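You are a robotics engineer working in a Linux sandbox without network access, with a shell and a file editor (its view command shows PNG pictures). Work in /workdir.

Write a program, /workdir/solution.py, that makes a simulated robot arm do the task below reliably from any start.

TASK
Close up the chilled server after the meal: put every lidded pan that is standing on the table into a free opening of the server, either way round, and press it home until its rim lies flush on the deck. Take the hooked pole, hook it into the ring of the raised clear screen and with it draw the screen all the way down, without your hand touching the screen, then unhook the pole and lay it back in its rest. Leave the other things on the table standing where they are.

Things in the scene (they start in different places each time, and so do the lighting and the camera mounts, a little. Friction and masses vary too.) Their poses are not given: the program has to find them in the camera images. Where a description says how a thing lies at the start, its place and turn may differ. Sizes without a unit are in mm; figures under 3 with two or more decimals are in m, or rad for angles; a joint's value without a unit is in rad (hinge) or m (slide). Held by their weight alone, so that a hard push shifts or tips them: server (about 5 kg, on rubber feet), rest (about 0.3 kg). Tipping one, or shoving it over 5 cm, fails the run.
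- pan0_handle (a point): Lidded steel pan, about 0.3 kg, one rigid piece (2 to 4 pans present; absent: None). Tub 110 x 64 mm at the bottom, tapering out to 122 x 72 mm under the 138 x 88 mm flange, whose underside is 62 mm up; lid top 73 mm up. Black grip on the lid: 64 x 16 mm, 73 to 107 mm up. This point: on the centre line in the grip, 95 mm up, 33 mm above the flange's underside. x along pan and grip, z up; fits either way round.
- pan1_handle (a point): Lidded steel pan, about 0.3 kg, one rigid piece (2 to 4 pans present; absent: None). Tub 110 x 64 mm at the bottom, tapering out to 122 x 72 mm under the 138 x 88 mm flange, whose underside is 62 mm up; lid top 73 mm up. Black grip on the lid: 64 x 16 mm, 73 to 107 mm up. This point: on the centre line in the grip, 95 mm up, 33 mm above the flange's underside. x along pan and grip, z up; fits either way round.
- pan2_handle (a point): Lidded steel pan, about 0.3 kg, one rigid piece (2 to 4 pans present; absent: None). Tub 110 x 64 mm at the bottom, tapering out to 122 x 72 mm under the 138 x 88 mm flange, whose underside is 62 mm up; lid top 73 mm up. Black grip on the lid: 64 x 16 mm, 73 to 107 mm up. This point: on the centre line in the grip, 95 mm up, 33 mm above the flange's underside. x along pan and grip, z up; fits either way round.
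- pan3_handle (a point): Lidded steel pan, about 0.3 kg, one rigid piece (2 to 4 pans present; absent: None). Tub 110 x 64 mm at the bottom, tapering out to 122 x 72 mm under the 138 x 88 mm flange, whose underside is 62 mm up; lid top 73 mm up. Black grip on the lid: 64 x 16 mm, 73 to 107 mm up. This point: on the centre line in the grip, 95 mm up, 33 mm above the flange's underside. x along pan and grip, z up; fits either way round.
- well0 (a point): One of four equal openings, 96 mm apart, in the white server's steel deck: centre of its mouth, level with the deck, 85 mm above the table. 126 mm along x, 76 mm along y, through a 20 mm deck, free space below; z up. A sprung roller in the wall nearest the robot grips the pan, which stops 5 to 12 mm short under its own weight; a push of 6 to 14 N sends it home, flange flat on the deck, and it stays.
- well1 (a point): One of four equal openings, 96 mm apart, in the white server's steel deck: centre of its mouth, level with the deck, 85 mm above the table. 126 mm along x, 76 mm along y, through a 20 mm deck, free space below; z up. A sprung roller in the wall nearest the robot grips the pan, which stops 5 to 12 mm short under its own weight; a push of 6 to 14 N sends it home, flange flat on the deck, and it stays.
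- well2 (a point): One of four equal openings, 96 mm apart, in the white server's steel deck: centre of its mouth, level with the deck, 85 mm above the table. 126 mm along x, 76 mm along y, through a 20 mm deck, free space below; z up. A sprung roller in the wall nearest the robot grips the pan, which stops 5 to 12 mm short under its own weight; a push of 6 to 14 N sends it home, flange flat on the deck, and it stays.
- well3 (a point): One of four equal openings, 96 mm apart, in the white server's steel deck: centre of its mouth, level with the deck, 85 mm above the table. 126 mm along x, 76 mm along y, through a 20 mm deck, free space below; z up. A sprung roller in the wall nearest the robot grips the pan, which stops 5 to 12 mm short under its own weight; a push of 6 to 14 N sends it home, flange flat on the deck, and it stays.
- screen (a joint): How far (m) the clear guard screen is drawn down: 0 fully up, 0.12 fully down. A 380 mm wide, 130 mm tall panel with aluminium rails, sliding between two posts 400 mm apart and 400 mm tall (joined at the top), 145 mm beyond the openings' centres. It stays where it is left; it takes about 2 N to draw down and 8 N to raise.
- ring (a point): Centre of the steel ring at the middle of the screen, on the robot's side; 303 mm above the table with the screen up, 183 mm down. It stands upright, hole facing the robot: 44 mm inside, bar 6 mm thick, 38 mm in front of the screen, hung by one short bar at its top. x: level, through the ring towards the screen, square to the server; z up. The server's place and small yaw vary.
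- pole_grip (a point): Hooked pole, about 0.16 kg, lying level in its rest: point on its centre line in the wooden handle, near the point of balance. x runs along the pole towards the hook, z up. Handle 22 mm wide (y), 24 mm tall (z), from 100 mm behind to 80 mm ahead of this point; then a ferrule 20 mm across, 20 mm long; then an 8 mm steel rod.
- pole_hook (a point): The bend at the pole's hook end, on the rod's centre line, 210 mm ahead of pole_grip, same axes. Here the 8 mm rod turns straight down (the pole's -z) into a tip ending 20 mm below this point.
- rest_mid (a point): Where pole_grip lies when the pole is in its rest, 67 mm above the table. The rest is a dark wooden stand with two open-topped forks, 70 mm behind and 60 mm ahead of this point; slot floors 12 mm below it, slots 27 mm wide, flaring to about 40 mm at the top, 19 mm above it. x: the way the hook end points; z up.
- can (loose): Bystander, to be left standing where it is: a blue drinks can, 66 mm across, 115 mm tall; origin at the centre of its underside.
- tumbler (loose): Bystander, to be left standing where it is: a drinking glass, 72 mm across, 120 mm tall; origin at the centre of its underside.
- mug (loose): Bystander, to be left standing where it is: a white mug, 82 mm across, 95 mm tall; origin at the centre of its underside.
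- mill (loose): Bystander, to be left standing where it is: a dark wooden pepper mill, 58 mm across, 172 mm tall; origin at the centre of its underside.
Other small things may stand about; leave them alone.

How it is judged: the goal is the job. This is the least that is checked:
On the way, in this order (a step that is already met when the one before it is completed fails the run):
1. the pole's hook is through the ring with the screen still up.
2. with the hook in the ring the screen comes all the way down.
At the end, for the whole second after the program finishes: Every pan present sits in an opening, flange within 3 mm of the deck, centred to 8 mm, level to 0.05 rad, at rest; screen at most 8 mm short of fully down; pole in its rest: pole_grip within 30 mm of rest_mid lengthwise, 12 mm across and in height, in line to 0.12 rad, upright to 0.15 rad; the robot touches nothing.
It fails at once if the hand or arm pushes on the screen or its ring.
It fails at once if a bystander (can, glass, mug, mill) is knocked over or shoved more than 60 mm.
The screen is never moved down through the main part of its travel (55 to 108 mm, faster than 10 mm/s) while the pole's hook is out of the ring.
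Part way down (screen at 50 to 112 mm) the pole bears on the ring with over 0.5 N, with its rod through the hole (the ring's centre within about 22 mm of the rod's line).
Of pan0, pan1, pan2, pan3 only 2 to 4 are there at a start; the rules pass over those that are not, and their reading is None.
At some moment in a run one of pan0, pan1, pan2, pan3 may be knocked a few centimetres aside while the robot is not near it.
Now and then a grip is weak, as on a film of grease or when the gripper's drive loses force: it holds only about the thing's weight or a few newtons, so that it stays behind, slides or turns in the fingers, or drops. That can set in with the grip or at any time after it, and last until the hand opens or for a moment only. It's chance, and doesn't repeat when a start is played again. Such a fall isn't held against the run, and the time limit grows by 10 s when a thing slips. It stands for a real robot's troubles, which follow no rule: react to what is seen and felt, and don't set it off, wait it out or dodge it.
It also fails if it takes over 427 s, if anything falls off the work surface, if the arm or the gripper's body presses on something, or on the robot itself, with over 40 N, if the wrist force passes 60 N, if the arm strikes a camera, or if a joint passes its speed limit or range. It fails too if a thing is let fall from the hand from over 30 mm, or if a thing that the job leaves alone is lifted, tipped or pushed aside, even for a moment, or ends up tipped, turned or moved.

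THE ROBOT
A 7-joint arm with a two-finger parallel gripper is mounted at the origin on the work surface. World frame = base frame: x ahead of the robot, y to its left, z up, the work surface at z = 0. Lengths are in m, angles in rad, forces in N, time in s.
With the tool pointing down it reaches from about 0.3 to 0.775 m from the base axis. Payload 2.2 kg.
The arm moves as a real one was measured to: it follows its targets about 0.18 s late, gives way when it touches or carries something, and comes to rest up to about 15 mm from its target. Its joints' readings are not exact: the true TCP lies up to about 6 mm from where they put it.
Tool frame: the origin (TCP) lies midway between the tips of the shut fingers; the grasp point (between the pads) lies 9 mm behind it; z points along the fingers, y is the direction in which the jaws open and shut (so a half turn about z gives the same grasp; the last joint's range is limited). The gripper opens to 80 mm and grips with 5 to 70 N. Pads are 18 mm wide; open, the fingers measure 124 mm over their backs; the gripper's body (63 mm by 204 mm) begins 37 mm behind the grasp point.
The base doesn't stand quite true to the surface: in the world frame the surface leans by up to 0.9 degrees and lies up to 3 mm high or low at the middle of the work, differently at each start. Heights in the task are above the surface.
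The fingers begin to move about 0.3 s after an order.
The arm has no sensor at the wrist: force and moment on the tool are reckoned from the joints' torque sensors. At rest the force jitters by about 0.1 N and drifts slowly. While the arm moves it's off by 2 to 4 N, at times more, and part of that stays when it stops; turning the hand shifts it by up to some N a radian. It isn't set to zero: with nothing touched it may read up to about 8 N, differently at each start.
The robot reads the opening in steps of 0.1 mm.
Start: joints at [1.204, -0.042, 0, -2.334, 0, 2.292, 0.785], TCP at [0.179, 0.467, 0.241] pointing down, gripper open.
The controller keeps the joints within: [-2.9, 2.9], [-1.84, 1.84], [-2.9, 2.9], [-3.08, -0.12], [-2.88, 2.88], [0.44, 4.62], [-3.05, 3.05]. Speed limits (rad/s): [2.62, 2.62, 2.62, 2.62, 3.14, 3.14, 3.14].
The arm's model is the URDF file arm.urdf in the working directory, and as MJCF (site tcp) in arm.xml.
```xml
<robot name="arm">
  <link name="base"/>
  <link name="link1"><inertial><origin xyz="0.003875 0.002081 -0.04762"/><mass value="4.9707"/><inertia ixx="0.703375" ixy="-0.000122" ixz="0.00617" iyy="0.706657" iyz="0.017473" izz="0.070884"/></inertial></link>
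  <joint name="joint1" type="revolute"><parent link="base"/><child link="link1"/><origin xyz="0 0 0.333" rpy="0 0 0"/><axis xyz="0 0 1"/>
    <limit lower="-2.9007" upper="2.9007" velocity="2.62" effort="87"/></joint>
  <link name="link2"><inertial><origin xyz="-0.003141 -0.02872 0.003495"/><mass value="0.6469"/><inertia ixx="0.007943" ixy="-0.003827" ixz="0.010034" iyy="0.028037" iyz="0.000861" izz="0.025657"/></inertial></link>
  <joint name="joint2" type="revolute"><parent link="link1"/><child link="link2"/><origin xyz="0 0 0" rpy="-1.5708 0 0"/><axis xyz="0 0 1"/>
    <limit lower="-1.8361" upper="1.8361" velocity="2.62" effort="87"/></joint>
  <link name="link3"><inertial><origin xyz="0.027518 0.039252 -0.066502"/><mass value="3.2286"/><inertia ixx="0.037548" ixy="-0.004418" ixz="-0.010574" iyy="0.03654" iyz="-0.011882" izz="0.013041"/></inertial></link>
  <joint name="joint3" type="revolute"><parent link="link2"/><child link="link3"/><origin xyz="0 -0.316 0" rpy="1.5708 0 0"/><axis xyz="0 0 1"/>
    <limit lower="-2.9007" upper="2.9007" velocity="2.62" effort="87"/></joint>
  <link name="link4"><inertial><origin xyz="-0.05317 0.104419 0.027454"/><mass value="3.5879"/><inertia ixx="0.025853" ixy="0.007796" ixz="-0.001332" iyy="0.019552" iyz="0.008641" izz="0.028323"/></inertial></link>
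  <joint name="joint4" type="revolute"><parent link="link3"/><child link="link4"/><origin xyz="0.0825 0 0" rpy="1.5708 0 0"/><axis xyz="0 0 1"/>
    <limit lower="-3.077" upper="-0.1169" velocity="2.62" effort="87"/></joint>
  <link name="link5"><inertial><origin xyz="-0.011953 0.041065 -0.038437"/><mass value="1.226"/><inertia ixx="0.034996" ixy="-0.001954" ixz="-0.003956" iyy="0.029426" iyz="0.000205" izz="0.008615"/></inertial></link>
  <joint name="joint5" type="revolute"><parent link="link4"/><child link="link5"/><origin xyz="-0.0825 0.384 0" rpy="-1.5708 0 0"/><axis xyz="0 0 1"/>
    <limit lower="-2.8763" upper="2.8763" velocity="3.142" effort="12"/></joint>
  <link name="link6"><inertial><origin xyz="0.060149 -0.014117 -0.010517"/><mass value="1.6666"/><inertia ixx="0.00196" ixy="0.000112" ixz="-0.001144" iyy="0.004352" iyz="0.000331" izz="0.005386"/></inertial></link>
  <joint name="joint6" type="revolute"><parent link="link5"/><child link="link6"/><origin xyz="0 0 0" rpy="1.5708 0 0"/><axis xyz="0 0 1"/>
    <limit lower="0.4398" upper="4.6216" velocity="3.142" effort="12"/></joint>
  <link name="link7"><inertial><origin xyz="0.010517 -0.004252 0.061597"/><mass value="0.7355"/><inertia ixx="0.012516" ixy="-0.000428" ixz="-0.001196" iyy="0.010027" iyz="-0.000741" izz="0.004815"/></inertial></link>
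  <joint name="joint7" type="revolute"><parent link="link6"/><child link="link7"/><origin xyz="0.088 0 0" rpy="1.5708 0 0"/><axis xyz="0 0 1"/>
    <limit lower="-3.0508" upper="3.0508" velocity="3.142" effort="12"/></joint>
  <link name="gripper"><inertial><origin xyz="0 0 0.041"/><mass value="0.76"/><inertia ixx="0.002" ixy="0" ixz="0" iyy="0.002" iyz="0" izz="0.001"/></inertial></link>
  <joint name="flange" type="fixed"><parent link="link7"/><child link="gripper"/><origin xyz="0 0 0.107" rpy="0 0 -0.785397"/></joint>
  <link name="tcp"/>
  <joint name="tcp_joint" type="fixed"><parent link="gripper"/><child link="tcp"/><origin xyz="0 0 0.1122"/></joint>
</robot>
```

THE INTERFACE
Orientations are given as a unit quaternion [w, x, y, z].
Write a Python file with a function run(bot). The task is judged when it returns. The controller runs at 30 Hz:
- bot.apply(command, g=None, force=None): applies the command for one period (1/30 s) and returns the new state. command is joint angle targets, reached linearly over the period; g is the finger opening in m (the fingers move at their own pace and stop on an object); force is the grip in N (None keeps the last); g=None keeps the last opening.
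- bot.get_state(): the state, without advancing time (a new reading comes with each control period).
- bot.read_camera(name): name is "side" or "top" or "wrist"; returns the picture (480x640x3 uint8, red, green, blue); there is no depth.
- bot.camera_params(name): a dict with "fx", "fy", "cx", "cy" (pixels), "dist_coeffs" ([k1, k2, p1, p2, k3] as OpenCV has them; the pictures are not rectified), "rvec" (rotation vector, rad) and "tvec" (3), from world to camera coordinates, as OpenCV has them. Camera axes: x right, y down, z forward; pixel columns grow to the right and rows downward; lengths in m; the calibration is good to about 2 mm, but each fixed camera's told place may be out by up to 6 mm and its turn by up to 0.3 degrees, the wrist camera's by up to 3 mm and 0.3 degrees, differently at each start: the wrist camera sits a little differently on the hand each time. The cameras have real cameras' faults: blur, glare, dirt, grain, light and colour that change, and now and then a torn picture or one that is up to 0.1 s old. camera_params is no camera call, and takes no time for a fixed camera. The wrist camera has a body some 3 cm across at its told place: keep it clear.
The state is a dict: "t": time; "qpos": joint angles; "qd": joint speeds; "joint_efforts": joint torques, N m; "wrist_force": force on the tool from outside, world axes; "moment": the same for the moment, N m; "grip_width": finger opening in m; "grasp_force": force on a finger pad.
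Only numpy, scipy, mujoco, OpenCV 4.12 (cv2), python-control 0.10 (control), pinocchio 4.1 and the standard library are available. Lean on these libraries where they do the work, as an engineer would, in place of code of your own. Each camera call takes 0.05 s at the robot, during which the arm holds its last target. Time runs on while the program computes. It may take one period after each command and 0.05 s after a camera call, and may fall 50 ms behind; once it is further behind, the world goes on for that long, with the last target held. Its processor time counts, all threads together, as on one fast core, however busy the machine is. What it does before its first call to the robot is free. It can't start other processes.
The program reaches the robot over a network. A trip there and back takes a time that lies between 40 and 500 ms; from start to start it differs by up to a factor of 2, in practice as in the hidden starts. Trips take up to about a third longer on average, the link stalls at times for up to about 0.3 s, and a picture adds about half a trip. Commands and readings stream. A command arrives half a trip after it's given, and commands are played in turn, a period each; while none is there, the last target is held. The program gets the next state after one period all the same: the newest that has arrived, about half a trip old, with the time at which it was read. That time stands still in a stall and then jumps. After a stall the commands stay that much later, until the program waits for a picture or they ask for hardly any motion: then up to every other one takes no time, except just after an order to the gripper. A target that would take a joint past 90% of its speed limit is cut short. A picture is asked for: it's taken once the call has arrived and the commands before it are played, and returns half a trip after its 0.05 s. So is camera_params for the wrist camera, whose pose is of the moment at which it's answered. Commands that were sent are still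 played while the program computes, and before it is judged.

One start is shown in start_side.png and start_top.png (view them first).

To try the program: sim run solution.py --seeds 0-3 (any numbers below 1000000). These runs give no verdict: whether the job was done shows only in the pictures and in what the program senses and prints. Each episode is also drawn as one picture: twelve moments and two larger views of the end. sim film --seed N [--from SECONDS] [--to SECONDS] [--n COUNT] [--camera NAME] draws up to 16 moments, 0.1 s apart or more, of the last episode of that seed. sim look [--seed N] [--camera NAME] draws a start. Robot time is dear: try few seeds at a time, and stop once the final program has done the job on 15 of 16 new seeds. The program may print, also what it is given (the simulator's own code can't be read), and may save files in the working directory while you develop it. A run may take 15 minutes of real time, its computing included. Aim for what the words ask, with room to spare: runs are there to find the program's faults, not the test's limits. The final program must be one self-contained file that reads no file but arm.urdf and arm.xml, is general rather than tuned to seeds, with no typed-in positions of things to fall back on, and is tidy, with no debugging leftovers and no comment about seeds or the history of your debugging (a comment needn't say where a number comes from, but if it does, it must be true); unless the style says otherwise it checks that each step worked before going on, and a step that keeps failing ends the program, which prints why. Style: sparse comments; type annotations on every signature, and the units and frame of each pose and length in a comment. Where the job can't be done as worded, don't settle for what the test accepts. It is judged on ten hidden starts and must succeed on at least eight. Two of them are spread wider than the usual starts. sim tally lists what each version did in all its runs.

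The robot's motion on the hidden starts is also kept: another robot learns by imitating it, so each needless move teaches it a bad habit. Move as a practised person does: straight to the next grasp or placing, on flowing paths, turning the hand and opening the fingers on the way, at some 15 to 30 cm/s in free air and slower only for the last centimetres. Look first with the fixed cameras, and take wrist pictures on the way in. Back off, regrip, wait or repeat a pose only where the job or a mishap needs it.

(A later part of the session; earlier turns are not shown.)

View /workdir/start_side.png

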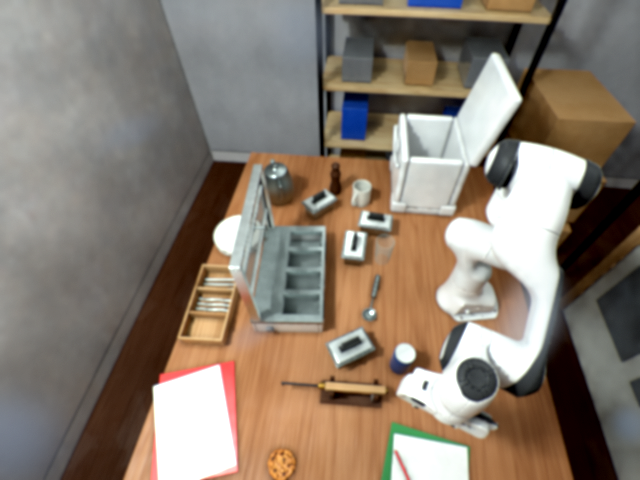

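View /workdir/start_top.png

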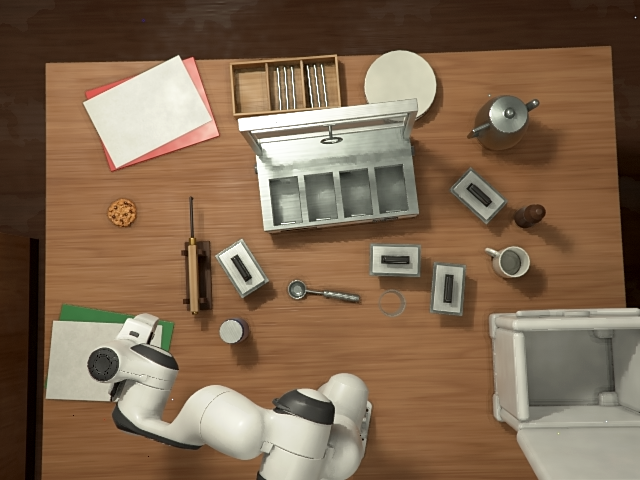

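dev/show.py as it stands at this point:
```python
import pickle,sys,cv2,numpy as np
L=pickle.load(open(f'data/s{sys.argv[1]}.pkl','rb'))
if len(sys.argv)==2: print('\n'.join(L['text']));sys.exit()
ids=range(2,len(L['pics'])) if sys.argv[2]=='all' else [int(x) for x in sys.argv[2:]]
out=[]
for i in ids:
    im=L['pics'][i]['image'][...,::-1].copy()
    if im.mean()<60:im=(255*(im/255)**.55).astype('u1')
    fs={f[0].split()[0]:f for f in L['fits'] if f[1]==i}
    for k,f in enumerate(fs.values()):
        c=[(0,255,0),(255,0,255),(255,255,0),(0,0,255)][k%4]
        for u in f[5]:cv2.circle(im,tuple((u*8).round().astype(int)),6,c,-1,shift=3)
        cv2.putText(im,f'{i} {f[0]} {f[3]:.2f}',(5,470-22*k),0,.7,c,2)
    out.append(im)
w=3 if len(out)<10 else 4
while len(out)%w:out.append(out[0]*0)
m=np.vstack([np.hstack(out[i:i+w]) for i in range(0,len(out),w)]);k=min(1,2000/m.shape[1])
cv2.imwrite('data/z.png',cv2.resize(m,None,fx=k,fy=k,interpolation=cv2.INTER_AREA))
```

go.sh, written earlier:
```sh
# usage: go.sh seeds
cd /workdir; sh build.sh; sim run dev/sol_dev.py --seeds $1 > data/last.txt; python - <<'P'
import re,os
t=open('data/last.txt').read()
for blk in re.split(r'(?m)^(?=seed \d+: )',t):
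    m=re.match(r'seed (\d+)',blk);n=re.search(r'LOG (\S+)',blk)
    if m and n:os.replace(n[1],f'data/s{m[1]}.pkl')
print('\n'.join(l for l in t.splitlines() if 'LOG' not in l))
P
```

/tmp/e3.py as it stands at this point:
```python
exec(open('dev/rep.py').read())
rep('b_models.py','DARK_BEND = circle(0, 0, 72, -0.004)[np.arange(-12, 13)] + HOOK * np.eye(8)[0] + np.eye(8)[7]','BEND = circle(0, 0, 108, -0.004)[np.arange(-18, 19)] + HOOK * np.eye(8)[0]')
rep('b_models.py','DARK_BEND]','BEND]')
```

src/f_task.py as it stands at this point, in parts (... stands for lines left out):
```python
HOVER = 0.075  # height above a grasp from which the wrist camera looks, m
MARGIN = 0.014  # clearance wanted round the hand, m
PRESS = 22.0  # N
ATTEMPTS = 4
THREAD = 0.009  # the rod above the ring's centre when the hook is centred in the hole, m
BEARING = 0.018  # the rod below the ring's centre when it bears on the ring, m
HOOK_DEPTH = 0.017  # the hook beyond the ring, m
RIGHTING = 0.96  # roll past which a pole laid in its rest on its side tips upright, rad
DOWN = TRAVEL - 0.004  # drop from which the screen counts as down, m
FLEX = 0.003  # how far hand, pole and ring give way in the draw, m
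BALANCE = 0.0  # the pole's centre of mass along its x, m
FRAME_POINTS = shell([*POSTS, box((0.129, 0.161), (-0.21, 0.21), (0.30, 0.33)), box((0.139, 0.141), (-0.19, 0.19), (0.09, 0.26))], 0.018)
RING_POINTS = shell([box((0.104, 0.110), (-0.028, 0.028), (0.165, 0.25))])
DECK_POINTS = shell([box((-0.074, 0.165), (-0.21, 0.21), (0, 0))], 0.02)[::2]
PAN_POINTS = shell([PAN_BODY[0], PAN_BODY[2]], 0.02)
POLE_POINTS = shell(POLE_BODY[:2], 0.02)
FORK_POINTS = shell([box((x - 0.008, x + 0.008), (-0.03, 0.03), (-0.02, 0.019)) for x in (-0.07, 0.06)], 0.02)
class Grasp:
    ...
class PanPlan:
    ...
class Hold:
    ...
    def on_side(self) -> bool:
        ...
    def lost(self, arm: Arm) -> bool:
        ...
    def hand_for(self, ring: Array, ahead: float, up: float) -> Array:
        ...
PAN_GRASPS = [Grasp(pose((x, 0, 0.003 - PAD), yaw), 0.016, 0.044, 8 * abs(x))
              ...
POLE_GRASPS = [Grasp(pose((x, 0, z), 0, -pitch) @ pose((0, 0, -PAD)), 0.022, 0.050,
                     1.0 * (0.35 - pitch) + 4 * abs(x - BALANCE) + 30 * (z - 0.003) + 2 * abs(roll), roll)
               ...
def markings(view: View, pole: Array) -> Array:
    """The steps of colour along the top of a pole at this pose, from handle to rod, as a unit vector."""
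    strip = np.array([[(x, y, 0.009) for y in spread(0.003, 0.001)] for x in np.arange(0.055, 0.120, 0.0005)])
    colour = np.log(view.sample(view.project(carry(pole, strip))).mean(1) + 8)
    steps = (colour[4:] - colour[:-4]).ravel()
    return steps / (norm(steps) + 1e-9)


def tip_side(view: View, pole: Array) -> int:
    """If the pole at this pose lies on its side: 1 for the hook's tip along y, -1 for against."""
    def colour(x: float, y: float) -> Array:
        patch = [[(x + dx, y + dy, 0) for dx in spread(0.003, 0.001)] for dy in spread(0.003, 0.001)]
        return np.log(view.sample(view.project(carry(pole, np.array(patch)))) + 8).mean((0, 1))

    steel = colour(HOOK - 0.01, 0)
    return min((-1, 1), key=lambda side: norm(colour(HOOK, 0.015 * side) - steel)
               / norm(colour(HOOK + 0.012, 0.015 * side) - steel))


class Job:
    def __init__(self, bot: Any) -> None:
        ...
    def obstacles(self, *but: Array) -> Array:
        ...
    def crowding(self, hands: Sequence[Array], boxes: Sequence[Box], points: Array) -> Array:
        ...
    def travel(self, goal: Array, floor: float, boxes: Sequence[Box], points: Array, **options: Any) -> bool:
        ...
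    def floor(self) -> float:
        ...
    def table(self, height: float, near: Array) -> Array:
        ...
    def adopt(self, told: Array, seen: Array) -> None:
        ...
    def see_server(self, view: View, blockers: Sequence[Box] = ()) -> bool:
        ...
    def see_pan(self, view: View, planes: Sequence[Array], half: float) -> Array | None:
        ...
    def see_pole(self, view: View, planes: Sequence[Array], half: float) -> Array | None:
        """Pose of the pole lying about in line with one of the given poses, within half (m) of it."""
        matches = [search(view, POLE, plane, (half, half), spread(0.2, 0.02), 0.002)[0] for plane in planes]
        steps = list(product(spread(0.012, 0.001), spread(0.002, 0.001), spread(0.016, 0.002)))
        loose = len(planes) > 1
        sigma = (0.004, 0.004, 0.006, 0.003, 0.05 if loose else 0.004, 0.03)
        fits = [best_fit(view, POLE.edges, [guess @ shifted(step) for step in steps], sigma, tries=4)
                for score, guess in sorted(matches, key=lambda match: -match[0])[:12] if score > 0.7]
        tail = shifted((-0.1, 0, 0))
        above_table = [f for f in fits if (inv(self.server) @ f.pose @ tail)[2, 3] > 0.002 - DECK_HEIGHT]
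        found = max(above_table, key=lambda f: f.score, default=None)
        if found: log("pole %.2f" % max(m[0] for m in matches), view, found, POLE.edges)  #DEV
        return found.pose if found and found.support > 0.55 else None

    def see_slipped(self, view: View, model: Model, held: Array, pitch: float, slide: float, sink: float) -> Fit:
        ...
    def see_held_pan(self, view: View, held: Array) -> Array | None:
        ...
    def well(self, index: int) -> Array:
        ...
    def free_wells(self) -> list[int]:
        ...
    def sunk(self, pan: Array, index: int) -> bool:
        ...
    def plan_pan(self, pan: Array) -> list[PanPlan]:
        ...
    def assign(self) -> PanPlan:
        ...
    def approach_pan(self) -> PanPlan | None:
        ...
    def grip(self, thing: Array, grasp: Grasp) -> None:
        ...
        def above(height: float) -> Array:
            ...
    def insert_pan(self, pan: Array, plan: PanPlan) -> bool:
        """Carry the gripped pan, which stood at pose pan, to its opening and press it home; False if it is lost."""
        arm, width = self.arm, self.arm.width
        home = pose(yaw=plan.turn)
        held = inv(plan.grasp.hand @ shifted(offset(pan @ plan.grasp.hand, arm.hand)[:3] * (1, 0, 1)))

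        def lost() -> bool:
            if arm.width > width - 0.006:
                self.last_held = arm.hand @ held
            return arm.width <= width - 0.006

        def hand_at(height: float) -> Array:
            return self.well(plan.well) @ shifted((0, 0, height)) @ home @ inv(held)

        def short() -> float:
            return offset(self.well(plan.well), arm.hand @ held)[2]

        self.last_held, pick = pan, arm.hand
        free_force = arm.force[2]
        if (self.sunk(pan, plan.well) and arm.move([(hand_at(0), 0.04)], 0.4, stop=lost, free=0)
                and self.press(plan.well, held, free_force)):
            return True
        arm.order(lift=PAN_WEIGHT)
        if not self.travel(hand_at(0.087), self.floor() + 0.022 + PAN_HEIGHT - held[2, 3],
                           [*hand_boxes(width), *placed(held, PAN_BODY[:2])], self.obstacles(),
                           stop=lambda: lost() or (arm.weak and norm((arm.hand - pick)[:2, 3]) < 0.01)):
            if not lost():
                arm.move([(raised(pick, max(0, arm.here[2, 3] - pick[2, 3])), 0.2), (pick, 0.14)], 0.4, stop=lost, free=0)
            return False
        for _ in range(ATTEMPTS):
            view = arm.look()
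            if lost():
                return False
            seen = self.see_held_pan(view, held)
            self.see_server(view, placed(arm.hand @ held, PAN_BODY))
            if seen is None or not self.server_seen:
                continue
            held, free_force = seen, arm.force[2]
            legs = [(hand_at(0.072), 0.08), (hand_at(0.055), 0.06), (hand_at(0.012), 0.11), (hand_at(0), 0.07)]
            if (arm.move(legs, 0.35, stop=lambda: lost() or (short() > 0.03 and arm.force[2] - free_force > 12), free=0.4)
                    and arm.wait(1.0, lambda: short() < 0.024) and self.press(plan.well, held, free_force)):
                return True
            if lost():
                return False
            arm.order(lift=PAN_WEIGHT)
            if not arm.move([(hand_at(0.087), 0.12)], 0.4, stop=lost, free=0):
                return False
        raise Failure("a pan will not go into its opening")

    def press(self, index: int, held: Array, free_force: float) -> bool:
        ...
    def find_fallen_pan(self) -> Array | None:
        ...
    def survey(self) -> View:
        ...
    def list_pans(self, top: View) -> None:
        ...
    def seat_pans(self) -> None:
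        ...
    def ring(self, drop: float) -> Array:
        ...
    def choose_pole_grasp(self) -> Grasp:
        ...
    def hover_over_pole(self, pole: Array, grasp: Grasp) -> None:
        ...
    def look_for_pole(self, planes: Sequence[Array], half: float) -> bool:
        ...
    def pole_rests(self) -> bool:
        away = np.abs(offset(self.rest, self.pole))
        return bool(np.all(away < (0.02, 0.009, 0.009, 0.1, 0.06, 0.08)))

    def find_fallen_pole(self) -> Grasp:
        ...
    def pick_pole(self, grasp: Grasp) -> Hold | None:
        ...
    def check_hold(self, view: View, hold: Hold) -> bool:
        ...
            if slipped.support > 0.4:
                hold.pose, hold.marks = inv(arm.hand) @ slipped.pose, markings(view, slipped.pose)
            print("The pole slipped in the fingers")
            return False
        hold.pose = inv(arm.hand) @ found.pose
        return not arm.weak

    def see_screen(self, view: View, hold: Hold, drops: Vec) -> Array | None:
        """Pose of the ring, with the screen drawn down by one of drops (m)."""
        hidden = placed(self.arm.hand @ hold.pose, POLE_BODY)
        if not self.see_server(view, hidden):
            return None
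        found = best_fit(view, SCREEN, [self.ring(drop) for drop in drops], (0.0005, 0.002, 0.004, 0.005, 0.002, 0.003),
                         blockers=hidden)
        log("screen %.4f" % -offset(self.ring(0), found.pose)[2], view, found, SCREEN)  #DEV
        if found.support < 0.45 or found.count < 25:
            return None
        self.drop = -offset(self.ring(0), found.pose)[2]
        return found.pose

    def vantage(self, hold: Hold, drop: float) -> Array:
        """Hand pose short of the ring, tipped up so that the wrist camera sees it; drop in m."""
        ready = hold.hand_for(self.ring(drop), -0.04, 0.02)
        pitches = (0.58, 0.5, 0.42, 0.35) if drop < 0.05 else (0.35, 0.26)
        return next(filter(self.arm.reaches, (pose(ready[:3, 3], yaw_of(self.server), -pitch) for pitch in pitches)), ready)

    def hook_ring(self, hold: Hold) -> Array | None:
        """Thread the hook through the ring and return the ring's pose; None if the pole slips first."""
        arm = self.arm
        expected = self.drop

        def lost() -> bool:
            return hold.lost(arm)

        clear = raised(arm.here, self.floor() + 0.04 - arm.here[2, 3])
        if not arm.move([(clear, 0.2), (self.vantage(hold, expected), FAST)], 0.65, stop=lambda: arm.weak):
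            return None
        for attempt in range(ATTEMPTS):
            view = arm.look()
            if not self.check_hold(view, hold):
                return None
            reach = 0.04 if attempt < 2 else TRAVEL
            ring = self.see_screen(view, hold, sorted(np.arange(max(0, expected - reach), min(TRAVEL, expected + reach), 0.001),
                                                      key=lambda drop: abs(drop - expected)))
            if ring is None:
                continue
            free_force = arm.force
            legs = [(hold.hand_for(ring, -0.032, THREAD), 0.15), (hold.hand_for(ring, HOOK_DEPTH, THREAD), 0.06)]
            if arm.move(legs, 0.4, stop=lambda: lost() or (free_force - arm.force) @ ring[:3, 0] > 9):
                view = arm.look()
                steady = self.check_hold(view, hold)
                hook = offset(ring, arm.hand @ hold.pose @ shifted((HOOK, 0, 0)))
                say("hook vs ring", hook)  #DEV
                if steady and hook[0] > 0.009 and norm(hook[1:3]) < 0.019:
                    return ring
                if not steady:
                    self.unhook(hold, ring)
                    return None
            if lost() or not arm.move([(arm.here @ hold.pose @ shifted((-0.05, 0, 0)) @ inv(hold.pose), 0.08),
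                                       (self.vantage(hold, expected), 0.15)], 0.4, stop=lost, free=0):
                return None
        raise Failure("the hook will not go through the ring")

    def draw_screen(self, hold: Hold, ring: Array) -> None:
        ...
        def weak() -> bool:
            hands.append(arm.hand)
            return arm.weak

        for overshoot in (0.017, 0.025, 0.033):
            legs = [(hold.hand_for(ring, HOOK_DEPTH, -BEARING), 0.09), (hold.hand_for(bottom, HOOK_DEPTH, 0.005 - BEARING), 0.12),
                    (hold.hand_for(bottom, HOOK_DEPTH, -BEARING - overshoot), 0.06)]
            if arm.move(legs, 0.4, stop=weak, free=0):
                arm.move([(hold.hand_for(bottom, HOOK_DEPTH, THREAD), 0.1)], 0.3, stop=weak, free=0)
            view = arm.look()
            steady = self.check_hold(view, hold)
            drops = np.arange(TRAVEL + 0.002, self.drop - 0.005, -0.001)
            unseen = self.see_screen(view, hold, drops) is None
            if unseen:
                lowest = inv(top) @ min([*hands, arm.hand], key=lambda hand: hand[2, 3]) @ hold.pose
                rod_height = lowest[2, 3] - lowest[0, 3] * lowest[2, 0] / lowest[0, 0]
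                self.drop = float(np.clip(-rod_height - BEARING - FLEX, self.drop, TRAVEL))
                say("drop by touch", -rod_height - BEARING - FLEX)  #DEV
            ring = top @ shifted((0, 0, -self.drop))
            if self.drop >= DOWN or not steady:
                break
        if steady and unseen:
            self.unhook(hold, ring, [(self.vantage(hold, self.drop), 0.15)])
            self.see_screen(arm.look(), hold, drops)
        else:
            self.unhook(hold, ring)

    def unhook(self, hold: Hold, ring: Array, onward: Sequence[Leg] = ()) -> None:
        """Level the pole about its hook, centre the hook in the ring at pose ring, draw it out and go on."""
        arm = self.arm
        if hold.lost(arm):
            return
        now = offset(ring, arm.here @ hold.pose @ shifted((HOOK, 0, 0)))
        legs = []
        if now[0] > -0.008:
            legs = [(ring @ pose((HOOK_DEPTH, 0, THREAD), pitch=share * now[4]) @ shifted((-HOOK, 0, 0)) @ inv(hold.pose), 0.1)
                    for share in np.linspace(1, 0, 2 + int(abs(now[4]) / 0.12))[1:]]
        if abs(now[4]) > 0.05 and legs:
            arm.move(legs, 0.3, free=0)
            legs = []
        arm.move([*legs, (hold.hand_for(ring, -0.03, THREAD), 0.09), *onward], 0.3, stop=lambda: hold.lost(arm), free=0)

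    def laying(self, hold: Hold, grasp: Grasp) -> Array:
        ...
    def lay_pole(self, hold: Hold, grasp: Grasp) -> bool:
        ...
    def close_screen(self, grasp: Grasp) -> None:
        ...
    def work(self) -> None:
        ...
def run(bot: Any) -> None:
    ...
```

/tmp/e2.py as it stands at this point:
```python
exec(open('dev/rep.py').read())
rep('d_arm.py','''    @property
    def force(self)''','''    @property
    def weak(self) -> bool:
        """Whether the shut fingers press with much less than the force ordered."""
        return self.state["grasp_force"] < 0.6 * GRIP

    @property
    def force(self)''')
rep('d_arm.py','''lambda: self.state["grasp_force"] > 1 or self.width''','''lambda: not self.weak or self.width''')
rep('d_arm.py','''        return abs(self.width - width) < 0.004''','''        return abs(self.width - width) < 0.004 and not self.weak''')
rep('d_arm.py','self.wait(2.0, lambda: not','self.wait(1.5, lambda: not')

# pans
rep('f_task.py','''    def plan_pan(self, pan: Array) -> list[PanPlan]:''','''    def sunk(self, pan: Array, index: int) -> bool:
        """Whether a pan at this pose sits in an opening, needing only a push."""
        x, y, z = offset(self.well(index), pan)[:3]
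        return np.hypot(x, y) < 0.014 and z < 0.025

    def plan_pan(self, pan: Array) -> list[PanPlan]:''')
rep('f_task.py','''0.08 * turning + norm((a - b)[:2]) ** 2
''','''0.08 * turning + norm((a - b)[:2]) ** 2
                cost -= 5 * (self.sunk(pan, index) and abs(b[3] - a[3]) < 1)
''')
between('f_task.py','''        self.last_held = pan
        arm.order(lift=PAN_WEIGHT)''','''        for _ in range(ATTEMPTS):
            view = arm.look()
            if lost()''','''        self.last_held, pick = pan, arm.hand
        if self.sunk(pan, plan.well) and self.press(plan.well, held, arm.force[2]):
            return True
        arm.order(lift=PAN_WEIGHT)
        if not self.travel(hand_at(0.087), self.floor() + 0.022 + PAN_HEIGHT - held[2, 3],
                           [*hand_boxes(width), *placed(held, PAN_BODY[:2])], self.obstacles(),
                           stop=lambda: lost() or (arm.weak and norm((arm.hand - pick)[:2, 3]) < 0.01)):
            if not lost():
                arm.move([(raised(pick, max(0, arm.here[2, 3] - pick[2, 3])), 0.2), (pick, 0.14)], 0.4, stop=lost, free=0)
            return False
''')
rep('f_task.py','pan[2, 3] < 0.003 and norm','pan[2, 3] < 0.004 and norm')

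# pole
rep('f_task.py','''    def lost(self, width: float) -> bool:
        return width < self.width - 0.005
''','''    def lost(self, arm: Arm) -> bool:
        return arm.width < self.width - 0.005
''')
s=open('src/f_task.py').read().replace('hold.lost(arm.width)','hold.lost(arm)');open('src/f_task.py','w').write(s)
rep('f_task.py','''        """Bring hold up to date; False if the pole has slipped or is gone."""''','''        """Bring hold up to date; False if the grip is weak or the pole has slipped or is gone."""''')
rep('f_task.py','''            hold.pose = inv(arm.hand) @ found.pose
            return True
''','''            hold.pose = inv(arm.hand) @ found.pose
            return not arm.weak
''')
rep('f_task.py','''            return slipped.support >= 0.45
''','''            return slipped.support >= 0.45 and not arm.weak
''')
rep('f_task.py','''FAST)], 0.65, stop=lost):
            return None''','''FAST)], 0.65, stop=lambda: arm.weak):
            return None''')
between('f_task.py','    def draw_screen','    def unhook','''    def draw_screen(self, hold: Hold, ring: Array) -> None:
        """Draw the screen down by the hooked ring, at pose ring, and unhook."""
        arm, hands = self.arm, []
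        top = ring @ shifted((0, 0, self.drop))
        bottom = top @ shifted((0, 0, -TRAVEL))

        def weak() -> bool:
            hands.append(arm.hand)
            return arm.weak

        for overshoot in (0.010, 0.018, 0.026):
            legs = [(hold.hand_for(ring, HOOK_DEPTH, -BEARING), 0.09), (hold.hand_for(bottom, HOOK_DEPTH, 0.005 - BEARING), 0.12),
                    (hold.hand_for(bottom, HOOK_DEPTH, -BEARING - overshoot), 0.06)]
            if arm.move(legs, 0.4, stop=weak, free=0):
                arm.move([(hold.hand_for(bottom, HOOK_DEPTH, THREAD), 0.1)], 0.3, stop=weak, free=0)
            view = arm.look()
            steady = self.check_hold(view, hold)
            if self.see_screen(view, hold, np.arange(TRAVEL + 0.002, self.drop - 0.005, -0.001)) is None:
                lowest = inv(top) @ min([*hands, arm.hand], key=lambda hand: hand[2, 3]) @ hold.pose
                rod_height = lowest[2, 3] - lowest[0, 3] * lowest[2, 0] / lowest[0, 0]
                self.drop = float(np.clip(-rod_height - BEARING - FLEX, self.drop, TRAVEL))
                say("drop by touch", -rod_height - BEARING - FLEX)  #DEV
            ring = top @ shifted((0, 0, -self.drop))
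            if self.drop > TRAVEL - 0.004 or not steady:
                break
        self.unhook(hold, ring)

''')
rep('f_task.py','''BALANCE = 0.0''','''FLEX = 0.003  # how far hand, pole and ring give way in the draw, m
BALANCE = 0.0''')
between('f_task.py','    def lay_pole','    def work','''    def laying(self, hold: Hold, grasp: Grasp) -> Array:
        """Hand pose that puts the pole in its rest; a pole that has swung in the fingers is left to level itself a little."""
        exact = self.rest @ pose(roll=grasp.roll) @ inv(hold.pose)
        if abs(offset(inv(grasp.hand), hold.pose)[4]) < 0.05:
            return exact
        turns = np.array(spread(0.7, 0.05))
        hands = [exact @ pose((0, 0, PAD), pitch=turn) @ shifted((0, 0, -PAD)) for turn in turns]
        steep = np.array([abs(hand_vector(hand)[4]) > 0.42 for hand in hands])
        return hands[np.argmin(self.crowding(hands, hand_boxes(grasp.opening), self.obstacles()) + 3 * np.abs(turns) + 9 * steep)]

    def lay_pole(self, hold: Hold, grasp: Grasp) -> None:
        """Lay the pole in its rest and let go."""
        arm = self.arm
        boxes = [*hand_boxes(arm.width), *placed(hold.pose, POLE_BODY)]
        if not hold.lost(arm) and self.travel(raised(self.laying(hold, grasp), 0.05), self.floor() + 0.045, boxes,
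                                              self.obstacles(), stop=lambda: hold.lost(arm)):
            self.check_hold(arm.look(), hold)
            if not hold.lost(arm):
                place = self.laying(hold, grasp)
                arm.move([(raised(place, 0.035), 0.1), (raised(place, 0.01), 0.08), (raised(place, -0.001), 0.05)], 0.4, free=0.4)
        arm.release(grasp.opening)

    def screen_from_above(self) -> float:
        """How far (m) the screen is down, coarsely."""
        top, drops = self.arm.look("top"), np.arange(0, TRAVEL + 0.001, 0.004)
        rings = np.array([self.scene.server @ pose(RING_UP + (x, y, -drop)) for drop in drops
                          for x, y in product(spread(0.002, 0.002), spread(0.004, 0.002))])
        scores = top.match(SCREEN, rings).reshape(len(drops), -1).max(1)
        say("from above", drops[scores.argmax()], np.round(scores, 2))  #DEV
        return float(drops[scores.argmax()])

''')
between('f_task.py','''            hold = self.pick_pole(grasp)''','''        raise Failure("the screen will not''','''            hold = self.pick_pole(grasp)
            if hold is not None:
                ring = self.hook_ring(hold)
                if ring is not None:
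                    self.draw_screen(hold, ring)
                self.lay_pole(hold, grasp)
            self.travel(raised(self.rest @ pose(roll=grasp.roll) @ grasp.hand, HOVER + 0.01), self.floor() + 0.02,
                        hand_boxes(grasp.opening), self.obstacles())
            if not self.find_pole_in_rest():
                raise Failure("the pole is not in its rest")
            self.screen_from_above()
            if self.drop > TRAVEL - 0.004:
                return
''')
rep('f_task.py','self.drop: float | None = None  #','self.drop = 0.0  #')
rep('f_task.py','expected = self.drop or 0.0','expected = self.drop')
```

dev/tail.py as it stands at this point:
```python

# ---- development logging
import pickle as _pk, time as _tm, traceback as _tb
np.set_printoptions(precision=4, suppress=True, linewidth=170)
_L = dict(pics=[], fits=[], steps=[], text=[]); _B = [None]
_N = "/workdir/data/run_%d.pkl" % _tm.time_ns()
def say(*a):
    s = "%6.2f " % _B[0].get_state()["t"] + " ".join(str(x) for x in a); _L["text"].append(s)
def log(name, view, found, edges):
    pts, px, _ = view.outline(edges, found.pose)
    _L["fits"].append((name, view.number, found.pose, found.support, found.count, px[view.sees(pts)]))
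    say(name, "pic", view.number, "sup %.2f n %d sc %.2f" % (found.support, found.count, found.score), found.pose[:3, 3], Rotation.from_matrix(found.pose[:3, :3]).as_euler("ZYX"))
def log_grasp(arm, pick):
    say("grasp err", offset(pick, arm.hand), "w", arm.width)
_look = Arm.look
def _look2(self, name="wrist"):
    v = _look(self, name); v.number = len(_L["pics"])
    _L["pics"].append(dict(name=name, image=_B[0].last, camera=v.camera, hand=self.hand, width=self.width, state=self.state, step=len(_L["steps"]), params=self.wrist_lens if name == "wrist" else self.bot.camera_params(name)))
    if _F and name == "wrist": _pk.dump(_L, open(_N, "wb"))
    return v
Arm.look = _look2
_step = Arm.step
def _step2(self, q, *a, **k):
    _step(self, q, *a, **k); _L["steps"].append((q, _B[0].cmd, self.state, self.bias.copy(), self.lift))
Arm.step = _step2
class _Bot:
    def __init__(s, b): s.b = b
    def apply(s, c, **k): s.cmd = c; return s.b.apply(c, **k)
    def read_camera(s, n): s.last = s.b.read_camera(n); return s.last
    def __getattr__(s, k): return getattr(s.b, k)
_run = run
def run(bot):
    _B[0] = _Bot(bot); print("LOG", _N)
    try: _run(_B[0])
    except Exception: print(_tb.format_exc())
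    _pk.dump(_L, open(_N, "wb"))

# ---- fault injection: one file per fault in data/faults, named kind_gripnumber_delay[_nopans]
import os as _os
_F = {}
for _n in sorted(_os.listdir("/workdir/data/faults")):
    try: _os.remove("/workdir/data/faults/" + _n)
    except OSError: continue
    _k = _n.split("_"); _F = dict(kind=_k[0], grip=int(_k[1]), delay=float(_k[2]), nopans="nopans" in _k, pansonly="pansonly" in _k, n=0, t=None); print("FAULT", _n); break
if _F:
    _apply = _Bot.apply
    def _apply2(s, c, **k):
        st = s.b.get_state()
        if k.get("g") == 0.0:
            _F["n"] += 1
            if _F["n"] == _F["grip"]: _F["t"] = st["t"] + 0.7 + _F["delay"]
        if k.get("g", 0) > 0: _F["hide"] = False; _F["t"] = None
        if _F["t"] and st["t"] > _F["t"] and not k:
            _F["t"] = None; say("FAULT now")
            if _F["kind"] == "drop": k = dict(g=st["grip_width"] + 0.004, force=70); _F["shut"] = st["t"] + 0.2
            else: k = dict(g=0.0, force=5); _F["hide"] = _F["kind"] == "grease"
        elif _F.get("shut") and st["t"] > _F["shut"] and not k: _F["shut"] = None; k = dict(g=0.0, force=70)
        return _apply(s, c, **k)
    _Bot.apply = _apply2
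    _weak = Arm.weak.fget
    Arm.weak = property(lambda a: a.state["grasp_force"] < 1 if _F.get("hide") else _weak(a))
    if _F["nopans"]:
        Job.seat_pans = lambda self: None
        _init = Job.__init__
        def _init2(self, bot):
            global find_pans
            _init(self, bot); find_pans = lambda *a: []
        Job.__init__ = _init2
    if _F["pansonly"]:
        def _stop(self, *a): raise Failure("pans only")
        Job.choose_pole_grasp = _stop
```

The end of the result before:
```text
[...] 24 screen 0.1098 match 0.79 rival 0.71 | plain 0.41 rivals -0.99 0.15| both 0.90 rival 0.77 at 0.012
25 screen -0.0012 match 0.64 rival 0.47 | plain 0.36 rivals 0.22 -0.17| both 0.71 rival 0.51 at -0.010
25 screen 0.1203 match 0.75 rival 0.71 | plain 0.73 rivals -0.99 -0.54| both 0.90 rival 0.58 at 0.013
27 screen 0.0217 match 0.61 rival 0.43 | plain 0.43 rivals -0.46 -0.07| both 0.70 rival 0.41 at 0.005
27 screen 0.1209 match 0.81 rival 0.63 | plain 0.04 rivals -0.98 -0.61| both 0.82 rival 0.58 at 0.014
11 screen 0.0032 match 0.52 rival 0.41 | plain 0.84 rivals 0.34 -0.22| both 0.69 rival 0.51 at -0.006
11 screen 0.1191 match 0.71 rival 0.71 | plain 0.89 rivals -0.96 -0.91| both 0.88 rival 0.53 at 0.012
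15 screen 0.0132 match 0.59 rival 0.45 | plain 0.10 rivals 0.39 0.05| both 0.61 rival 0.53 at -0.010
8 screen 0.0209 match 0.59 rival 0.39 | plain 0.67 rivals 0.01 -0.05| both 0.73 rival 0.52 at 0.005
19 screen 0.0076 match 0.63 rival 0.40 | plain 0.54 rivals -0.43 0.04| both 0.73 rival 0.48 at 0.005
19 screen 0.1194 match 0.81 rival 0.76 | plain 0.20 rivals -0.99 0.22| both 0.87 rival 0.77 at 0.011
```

```bash
cd /workdir && cat > /tmp/e7.py <<'E'
exec(open('dev/rep.py').read())
rep('f_task.py','''def tip_side(''','''def rail_plainness(view: View, rings: Array) -> Array:
    """For each pose of the ring: how much more even in colour the screen's rail is than what lies below it, -1 to 1."""
    ys = np.r_[np.arange(-0.17, -0.03, 0.004), np.arange(0.03, 0.17, 0.004)]

    def patchiness(x: float, z: float) -> Array:
        strip = np.array([(x, y, z) for y in ys])
        colour = np.log(view.sample(view.project(np.array([carry(ring, strip) for ring in rings]))) + 8)
        return (colour[..., 0] - colour[..., 2]).std(1) + 0.01

    return np.tanh(np.log(patchiness(0.033, -0.101) / np.maximum(patchiness(0.033, -0.090), patchiness(0.038, -0.083))))


def tip_side(''')
between('f_task.py','    def see_screen','    def vantage','''    def see_screen(self, view: View, hold: Hold, reach: float) -> Array | None:
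        """Pose of the ring, with the screen within reach (m) of where it is thought to be."""
        hidden = placed(self.arm.hand @ hold.pose, POLE_BODY)
        self.see_server(view, hidden)
        rings = np.array([self.ring(drop) for drop in np.arange(max(self.drop - reach, 0) - 0.003,
                                                                min(self.drop + reach, TRAVEL) + 0.003, 0.001)])
        edges = SCREEN[view.sees(carry(self.ring(self.drop), SCREEN[:, :3]), hidden)]
        if len(edges) < 60:
            return None
        ring = rings[np.argmax(view.match(edges, rings) + 0.2 * rail_plainness(view, rings))]
        found = fit(view, SCREEN, ring, (0.0005, 0.002, 0.003, 0.005, 0.002, 0.003), blockers=hidden, reach=3)
        log("screen %.4f" % -offset(self.ring(0), found.pose)[2], view, found, SCREEN)  #DEV
        if found.support < 0.3 or found.score < 0.38:
            return None
        self.drop = -offset(self.ring(0), found.pose)[2]
        return found.pose

''')
rep('f_task.py','''    def vantage(self, hold: Hold, drop: float) -> Array:
        """Hand pose short of the ring, tipped up so that the wrist camera sees it; drop in m."""
        ready = hold.hand_for(self.ring(drop), -0.04, 0.02)''','''    def vantage(self, hold: Hold) -> Array:
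        """Hand pose short of the ring, tipped up so that the wrist camera sees the screen."""
        ready = hold.hand_for(self.ring(self.drop), -0.04, 0.02)''')
rep('f_task.py','if drop < 0.05 else','if self.drop < 0.05 else')
rep('f_task.py','''        expected = self.drop
''','')
s=open('src/f_task.py').read().replace('self.vantage(hold, expected)','self.vantage(hold)');open('src/f_task.py','w').write(s)
between('f_task.py','''            reach = 0.04 if''','''            free_force = arm.force
''','''            ring = self.see_screen(view, hold, 0.04 if attempt < 2 else TRAVEL)
            if ring is None:
                continue
            if self.drop >= DOWN:
                return None
''')
rep('f_task.py','None if the pole slips first.','None if the pole slips or the screen is down.')
between('f_task.py','''            drops = np.arange(TRAVEL''','    def unhook','''            lowest = inv(top) @ min([*hands, arm.hand], key=lambda hand: hand[2, 3]) @ hold.pose
            rod_height = lowest[2, 3] - lowest[0, 3] * lowest[2, 0] / lowest[0, 0]
            self.drop = float(np.clip(-rod_height - BEARING - FLEX, self.drop, TRAVEL))
            say("drop by touch", -rod_height - BEARING - FLEX)  #DEV
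            seen = self.see_screen(view, hold, 0.018) is not None
            ring = top @ shifted((0, 0, -self.drop))
            if self.drop >= DOWN or not steady:
                break
        self.unhook(hold, ring, [(self.vantage(hold), 0.15)] if steady and not seen else [])
        if steady and not seen:
            self.see_screen(arm.look(), hold, 0.018)
        elif not seen:
            self.drop = min(self.drop, DOWN - 0.001)

''')
rep('f_task.py','found and found.support > 0.55 else None','found and found.support > 0.4 and found.score > 0.56 else None')
rep('f_task.py','(0.02, 0.009, 0.009, 0.1','(0.02, 0.009, 0.010, 0.1')
s=open('dev/tail.py').read().replace('''        Job.seat_pans = lambda self: None
''','''        Job.seat_pans = lambda self: None
        Job.adopt = lambda *a: None
''');open('dev/tail.py','w').write(s)
E
python /tmp/e7.py; touch data/faults/{drop_1_1.4_pansonly,drop_1_1.6_pansonly,drop_1_1.9_pansonly,drop_1_2.1_pansonly}; sh go.sh 28,36,37,38; for s in 28 36 37 38; do echo == $s; python dev/show.py $s | grep -vE "server" |head -24| cut -c1-150; done
```

```text
seed 28: ran (77.81 s, 8.64 s of it while the program computed)
  peaks (forces smoothed over 0.04 s; joint_speed as a share of its limit): {'wrist_N': 35.39, 'joint_speed': 0.55}
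  printed:
    FAULT drop_1_1.4_pansonly
    A pan slipped from the fingers
    A pan slipped from the fingers
    Stopped: pans only
seed 36: ran (29.98 s, 3.08 s of it while the program computed)
  peaks (forces smoothed over 0.04 s; joint_speed as a share of its limit): {'wrist_N': 29.0, 'joint_speed': 0.39}
  printed:
    FAULT drop_1_1.9_pansonly
    A pan slipped from the fingers
    Stopped: pans only
seed 37: ran (43.7 s, 3.63 s of it while the program computed)
  peaks (forces smoothed over 0.04 s; joint_speed as a share of its limit): {'wrist_N': 26.39, 'joint_speed': 0.52}
  printed:
    FAULT drop_1_1.6_pansonly
    A pan slipped from the fingers
    Stopped: pans only
seed 38: ran (58.99 s, 3.85 s of it while the program computed)
  peaks (forces smoothed over 0.04 s; joint_speed as a share of its limit): {'wrist_N': 25.57, 'joint_speed': 0.57}
  printed:
    FAULT drop_1_2.1_pansonly
    A pan slipped from the fingers
    A pan slipped from the fingers
    Stopped: pans only
seed 28 drawn, picture: /workdir/pics/film_72_28.png
seed 36 drawn, picture: /workdir/pics/film_72_36.png
seed 37 drawn, picture: /workdir/pics/film_72_37.png
seed 38 drawn, picture: /workdir/pics/film_72_38.png
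4 run
== 28
  1.64 plan 0.143 [ 0.     0.    -0.006  0.     0.     0.   ] 3 0
  4.34 pan 1.03 pic 2 sup 0.76 n 207 sc 1.08 [0.5315 0.2655 0.1011] [ 0.0089 -0.0018 -0.0017]
  4.34 moved [ 0.0115 -0.002   0.0061 -0.0017 -0.0018  0.0089] False
  7.38 FAULT now
  9.18 pan lost at [0.6098 0.108  0.2371] w 0.000476
 13.34 pan 0.73 pic 3 sup 0.36 n 95 sc 0.44 [0.6219 0.1081 0.0767] [-0.1801 -0.4881  1.0578]
 17.11 pan 0.72 pic 4 sup 0.44 n 78 sc 0.52 [0.6142 0.0532 0.1501] [-0.1113  0.0343  0.464 ]
 20.93 pan 0.78 pic 5 sup 0.53 n 120 sc 0.83 [0.6143 0.052  0.1516] [-0.0594  0.0941  0.6172]
 21.03 plan 0.426 [-0.012   0.     -0.006   6.2832  0.      0.    ] 3 0
 25.71 held pic 6 sup 0.64 n 112 sc 0.94 [0.6098 0.1017 0.2076] [-0.0999  0.0036  0.0037]
 29.01 held pic 7 sup 0.63 n 114 sc 0.92 [0.6147 0.0946 0.2132] [-0.0869 -0.0028  0.0019]
 32.20 held pic 8 sup 0.64 n 118 sc 0.92 [0.6138 0.0947 0.2134] [-0.0829 -0.004   0.0017]
 35.64 held pic 9 sup 0.64 n 119 sc 0.92 [0.6137 0.0943 0.2143] [-0.0808 -0.0057  0.0024]
 38.05 held pic 10 sup 0.69 n 134 sc 0.98 [0.6125 0.0952 0.1247] [-0.0807 -0.0133  0.009 ]
 38.05 short [-0.0012  0.0011 -0.0012] 0.007720678170237821 by fk [0.0005 0.0012 0.0017] F 32.6
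 38.43 plan 0.148 [ 0.     0.    -0.006  0.     0.     0.   ] 2 0
 40.79 pan 0.98 pic 11 sup 0.79 n 213 sc 1.12 [ 0.4257 -0.0565  0.0978] [-0.4065 -0.0034  0.0007]
 40.79 moved [-0.0044 -0.0021 -0.0049  0.0007 -0.0034  0.0124] False
 45.43 held pic 12 sup 0.72 n 114 sc 1.00 [0.6033 0.0005 0.2135] [-0.0802 -0.0048  0.0047]
 47.80 held pic 13 sup 0.72 n 117 sc 0.94 [ 0.603  -0.0022  0.125 ] [-0.0745 -0.0104  0.0037]
 47.80 short [-0.0008  0.0007  0.0005] 0.004119672207435197 by fk [-0.0006  0.0009  0.    ] F 27.1
 48.20 plan 0.168 [ 0.     0.    -0.006  0.     0.     0.   ] 0 0
 51.25 pan 0.91 pic 14 sup 0.80 n 189 sc 1.09 [ 0.568  -0.4367  0.1014] [-0.7851 -0.0036  0.0034]
 51.25 moved [ 0.0026 -0.0497  0.0035  0.0035 -0.0035  0.0527] True
== 36
  1.36 plan 0.157 [ 0.     0.    -0.006  0.     0.     0.   ] 2 0
  4.22 pan 1.05 pic 2 sup 0.82 n 221 sc 1.28 [0.4404 0.1109 0.0976] [-0.1799 -0.0021 -0.0019]
  4.22 moved [ 0.0095  0.0055  0.0026 -0.0019 -0.0021  0.0296] False
  7.71 FAULT now
  8.54 held pic 3 sup 0.62 n 116 sc 0.86 [0.603  0.0704 0.1985] [-0.0249 -0.0027 -0.0053]
  9.43 pan lost at [0.6044 0.0712 0.2079] w 0.000476
 13.39 pan 1.09 pic 4 sup 0.65 n 167 sc 1.18 [0.6087 0.0687 0.1209] [-0.0014  0.1514  0.044 ]
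 13.43 plan -3.509 [-0.012   0.     -0.006   6.2832  0.      0.    ] 2 0
 17.05 held pic 5 sup 0.73 n 133 sc 1.06 [0.603  0.0702 0.1246] [-0.0051 -0.0219  0.0052]
 17.05 short [-0.0014  0.0012  0.0044] 0.01561828610779355 by fk [0.0029 0.0022 0.0044] F 13.9
 17.84 held pic 6 sup 0.62 n 127 sc 0.86 [0.6086 0.0701 0.1191] [ 0.0001 -0.0268  0.0049]
 17.84 short [ 0.0042  0.0011 -0.0013] 0.019592317805176954 by fk [0.0039 0.0022 0.0019] F 22.5
 18.26 plan 0.263 [ 0.     0.    -0.006  0.     0.     0.   ] 1 0
 20.74 pan 0.98 pic 7 sup 0.82 n 219 sc 1.22 [ 0.4336 -0.0648  0.0974] [-1.4551 -0.0029  0.0018]
 20.74 moved [ 0.0004 -0.0034 -0.0001  0.0019 -0.0029  0.0109] False
 25.60 held pic 8 sup 0.77 n 126 sc 1.01 [ 0.6021 -0.0271  0.2103] [-0.0061 -0.0115 -0.0055]
 28.04 held pic 9 sup 0.78 n 128 sc 1.07 [ 0.6005 -0.0278  0.1187] [-0.0032 -0.0088 -0.0028]
 28.04 short [-0.0004  0.0004 -0.0009] 0.0018741497504356167 by fk [0.     0.0005 0.    ] F 27.7
== 37
  1.28 plan 0.134 [ 0.     0.    -0.006  0.     0.     0.   ] 3 0
  3.75 pan 0.88 pic 2 sup 0.67 n 182 sc 0.96 [0.3831 0.1754 0.0905] [ 0.8465 -0.0006 -0.0022]
  3.81 moved [-0.0063  0.0002 -0.0045 -0.0022 -0.0006  0.0088] False
  6.99 FAULT now
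  8.18 pan lost at [0.5685 0.1023 0.2101] w 0.000476
 12.35 pan 1.11 pic 4 sup 0.74 n 200 sc 1.21 [0.6001 0.1081 0.1439] [ 0.0397  0.3551 -0.0093]
 12.43 plan 27.402 [-0.012   0.     -0.006   6.2832  0.      0.    ] 3 0
 16.55 held pic 5 sup 0.50 n 94 sc 1.13 [0.5666 0.1019 0.201 ] [0.0478 0.0049 0.0027]
 20.11 held pic 6 sup 0.65 n 137 sc 1.12 [0.5778 0.1064 0.2024] [ 0.0452  0.0041 -0.0023]
 22.25 held pic 7 sup 0.62 n 135 sc 1.12 [0.5779 0.1049 0.116 ] [ 0.0523  0.0146 -0.0061]
 22.25 short [-0.0022  0.0004 -0.0034] 0.015708689782231756 by fk [-0.0069  0.0008 -0.0077] F 29.0
 22.70 plan 0.230 [ 0.     0.    -0.006  0.     0.     0.   ] 1 0
 25.28 pan 1.01 pic 8 sup 0.81 n 218 sc 1.26 [ 0.3786 -0.1947  0.0952] [ 1.141  -0.003  -0.0017]
 25.28 moved [-0.0081  0.0051 -0.0024 -0.0018 -0.003  -0.0109] False
 29.83 held pic 9 sup 0.70 n 120 sc 1.08 [ 0.5886 -0.085   0.2083] [ 0.0401  0.0028 -0.0023]
 32.08 held pic 10 sup 0.70 n 116 sc 1.00 [ 0.5846 -0.0893  0.1203] [ 0.0523  0.004  -0.0114]
 32.08 short [-0.0009  0.0016  0.0017] 0.006733170252495639 by fk [-0.0017  0.0015 -0.001 ] F 26.7
 32.49 plan 0.521 [ 0.      0.     -0.006  -1.5708  0.      0.    ] 0 0
 34.91 pan 1.11 pic 11 sup 0.78 n 198 sc 1.13 [ 0.6009 -0.373   0.1007] [ 1.4558  0.002  -0.006 ]
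 34.91 moved [-0.0006 -0.0024  0.0055 -0.006   0.002  -0.0103] False
 39.51 held pic 12 sup 0.67 n 134 sc 1.03 [ 0.5883 -0.1847  0.2084] [ 0.0431  0.001  -0.0054]
 41.75 held pic 13 sup 0.67 n 126 sc 1.00 [ 0.59   -0.1866  0.1221] [ 0.0525 -0.0048 -0.0118]
 41.75 short [0.     0.0019 0.0011] 0.004598791777366739 by fk [-0.0005  0.0022  0.0004] F 27.5
== 38
  1.43 plan 0.162 [ 0.     0.    -0.006  0.     0.     0.   ] 3 0
  4.12 pan 0.88 pic 2 sup 0.79 n 224 sc 1.24 [0.4295 0.1466 0.0955] [-0.1455 -0.0041 -0.0023]
  4.12 moved [-0.0003 -0.0009  0.0005 -0.0022 -0.0041  0.064 ] False
  7.86 FAULT now
  8.71 held pic 3 sup 0.61 n 101 sc 0.99 [0.5996 0.155  0.2081] [ 0.0244 -0.0051 -0.0059]
 10.23 pan lost at [0.6022 0.1548 0.2015] w 0.000476
 14.65 pan 1.01 pic 4 sup 0.67 n 186 sc 1.14 [0.6077 0.1542 0.1223] [0.0407 0.1432 0.0041]
 14.77 plan -4.998 [ 0.     0.    -0.006  0.     0.     0.   ] 3 0
 18.57 held pic 5 sup 0.57 n 83 sc 0.91 [0.6029 0.1542 0.1274] [ 0.0382 -0.0216 -0.002 ]
 18.57 short [-0.0001  0.0011  0.0052] 0.01355643244307534 by fk [0.0031 0.0014 0.0017] F 11.9
 19.37 held pic 6 sup 0.67 n 106 sc 0.94 [0.6014 0.1538 0.1219] [ 0.0416 -0.025  -0.002 ]
 19.37 short [-0.0017  0.0008 -0.0002] 0.01641319009939189 by fk [ 0.0039  0.0013 -0.0008] F 21.0
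 19.78 plan 0.302 [ 0.     0.    -0.006  0.     0.     0.   ] 2 0
 22.22 pan 0.93 pic 7 sup 0.84 n 229 sc 1.26 [ 0.4301 -0.0668  0.0989] [ 1.1377  0.0028 -0.0046]
 22.22 moved [-0.0047  0.0027 -0.0018 -0.0046  0.0028 -0.0142] False
 26.92 held pic 8 sup 0.63 n 108 sc 0.97 [0.6078 0.0577 0.2115] [ 0.0427 -0.009  -0.0068]
 29.16 held pic 9 sup 0.63 n 104 sc 0.98 [0.6044 0.0557 0.1217] [ 0.0421 -0.0099 -0.0107]
 29.16 short [-0.0011  0.0004 -0.0013] 0.003887485077409139 by fk [-0.0009  0.0003 -0.0005] F 26.8
 29.57 plan 0.340 [ 0.      0.     -0.006   3.1416  0.      0.    ] 1 3.141592653589793
 32.38 pan 0.92 pic 10 sup 0.70 n 183 sc 1.18 [ 0.3952 -0.2626  0.1026] [-1.5948 -0.0023  0.0027]
 32.38 moved [ 0.0033  0.0001  0.0038  0.0027 -0.0023 -0.024 ] False
 37.28 held pic 11 sup 0.70 n 113 sc 1.00 [ 0.6093 -0.0397  0.211 ] [-3.1039  0.0129  0.0092]
 39.58 held pic 12 sup 0.65 n 117 sc 0.96 [ 0.6067 -0.041   0.1236] [-3.099   0.015   0.0124]
 39.58 short [-0.0001  0.0008  0.0003] 0.0016812233750221998 by fk [-0.001   0.001  -0.0004] F 25.1
```

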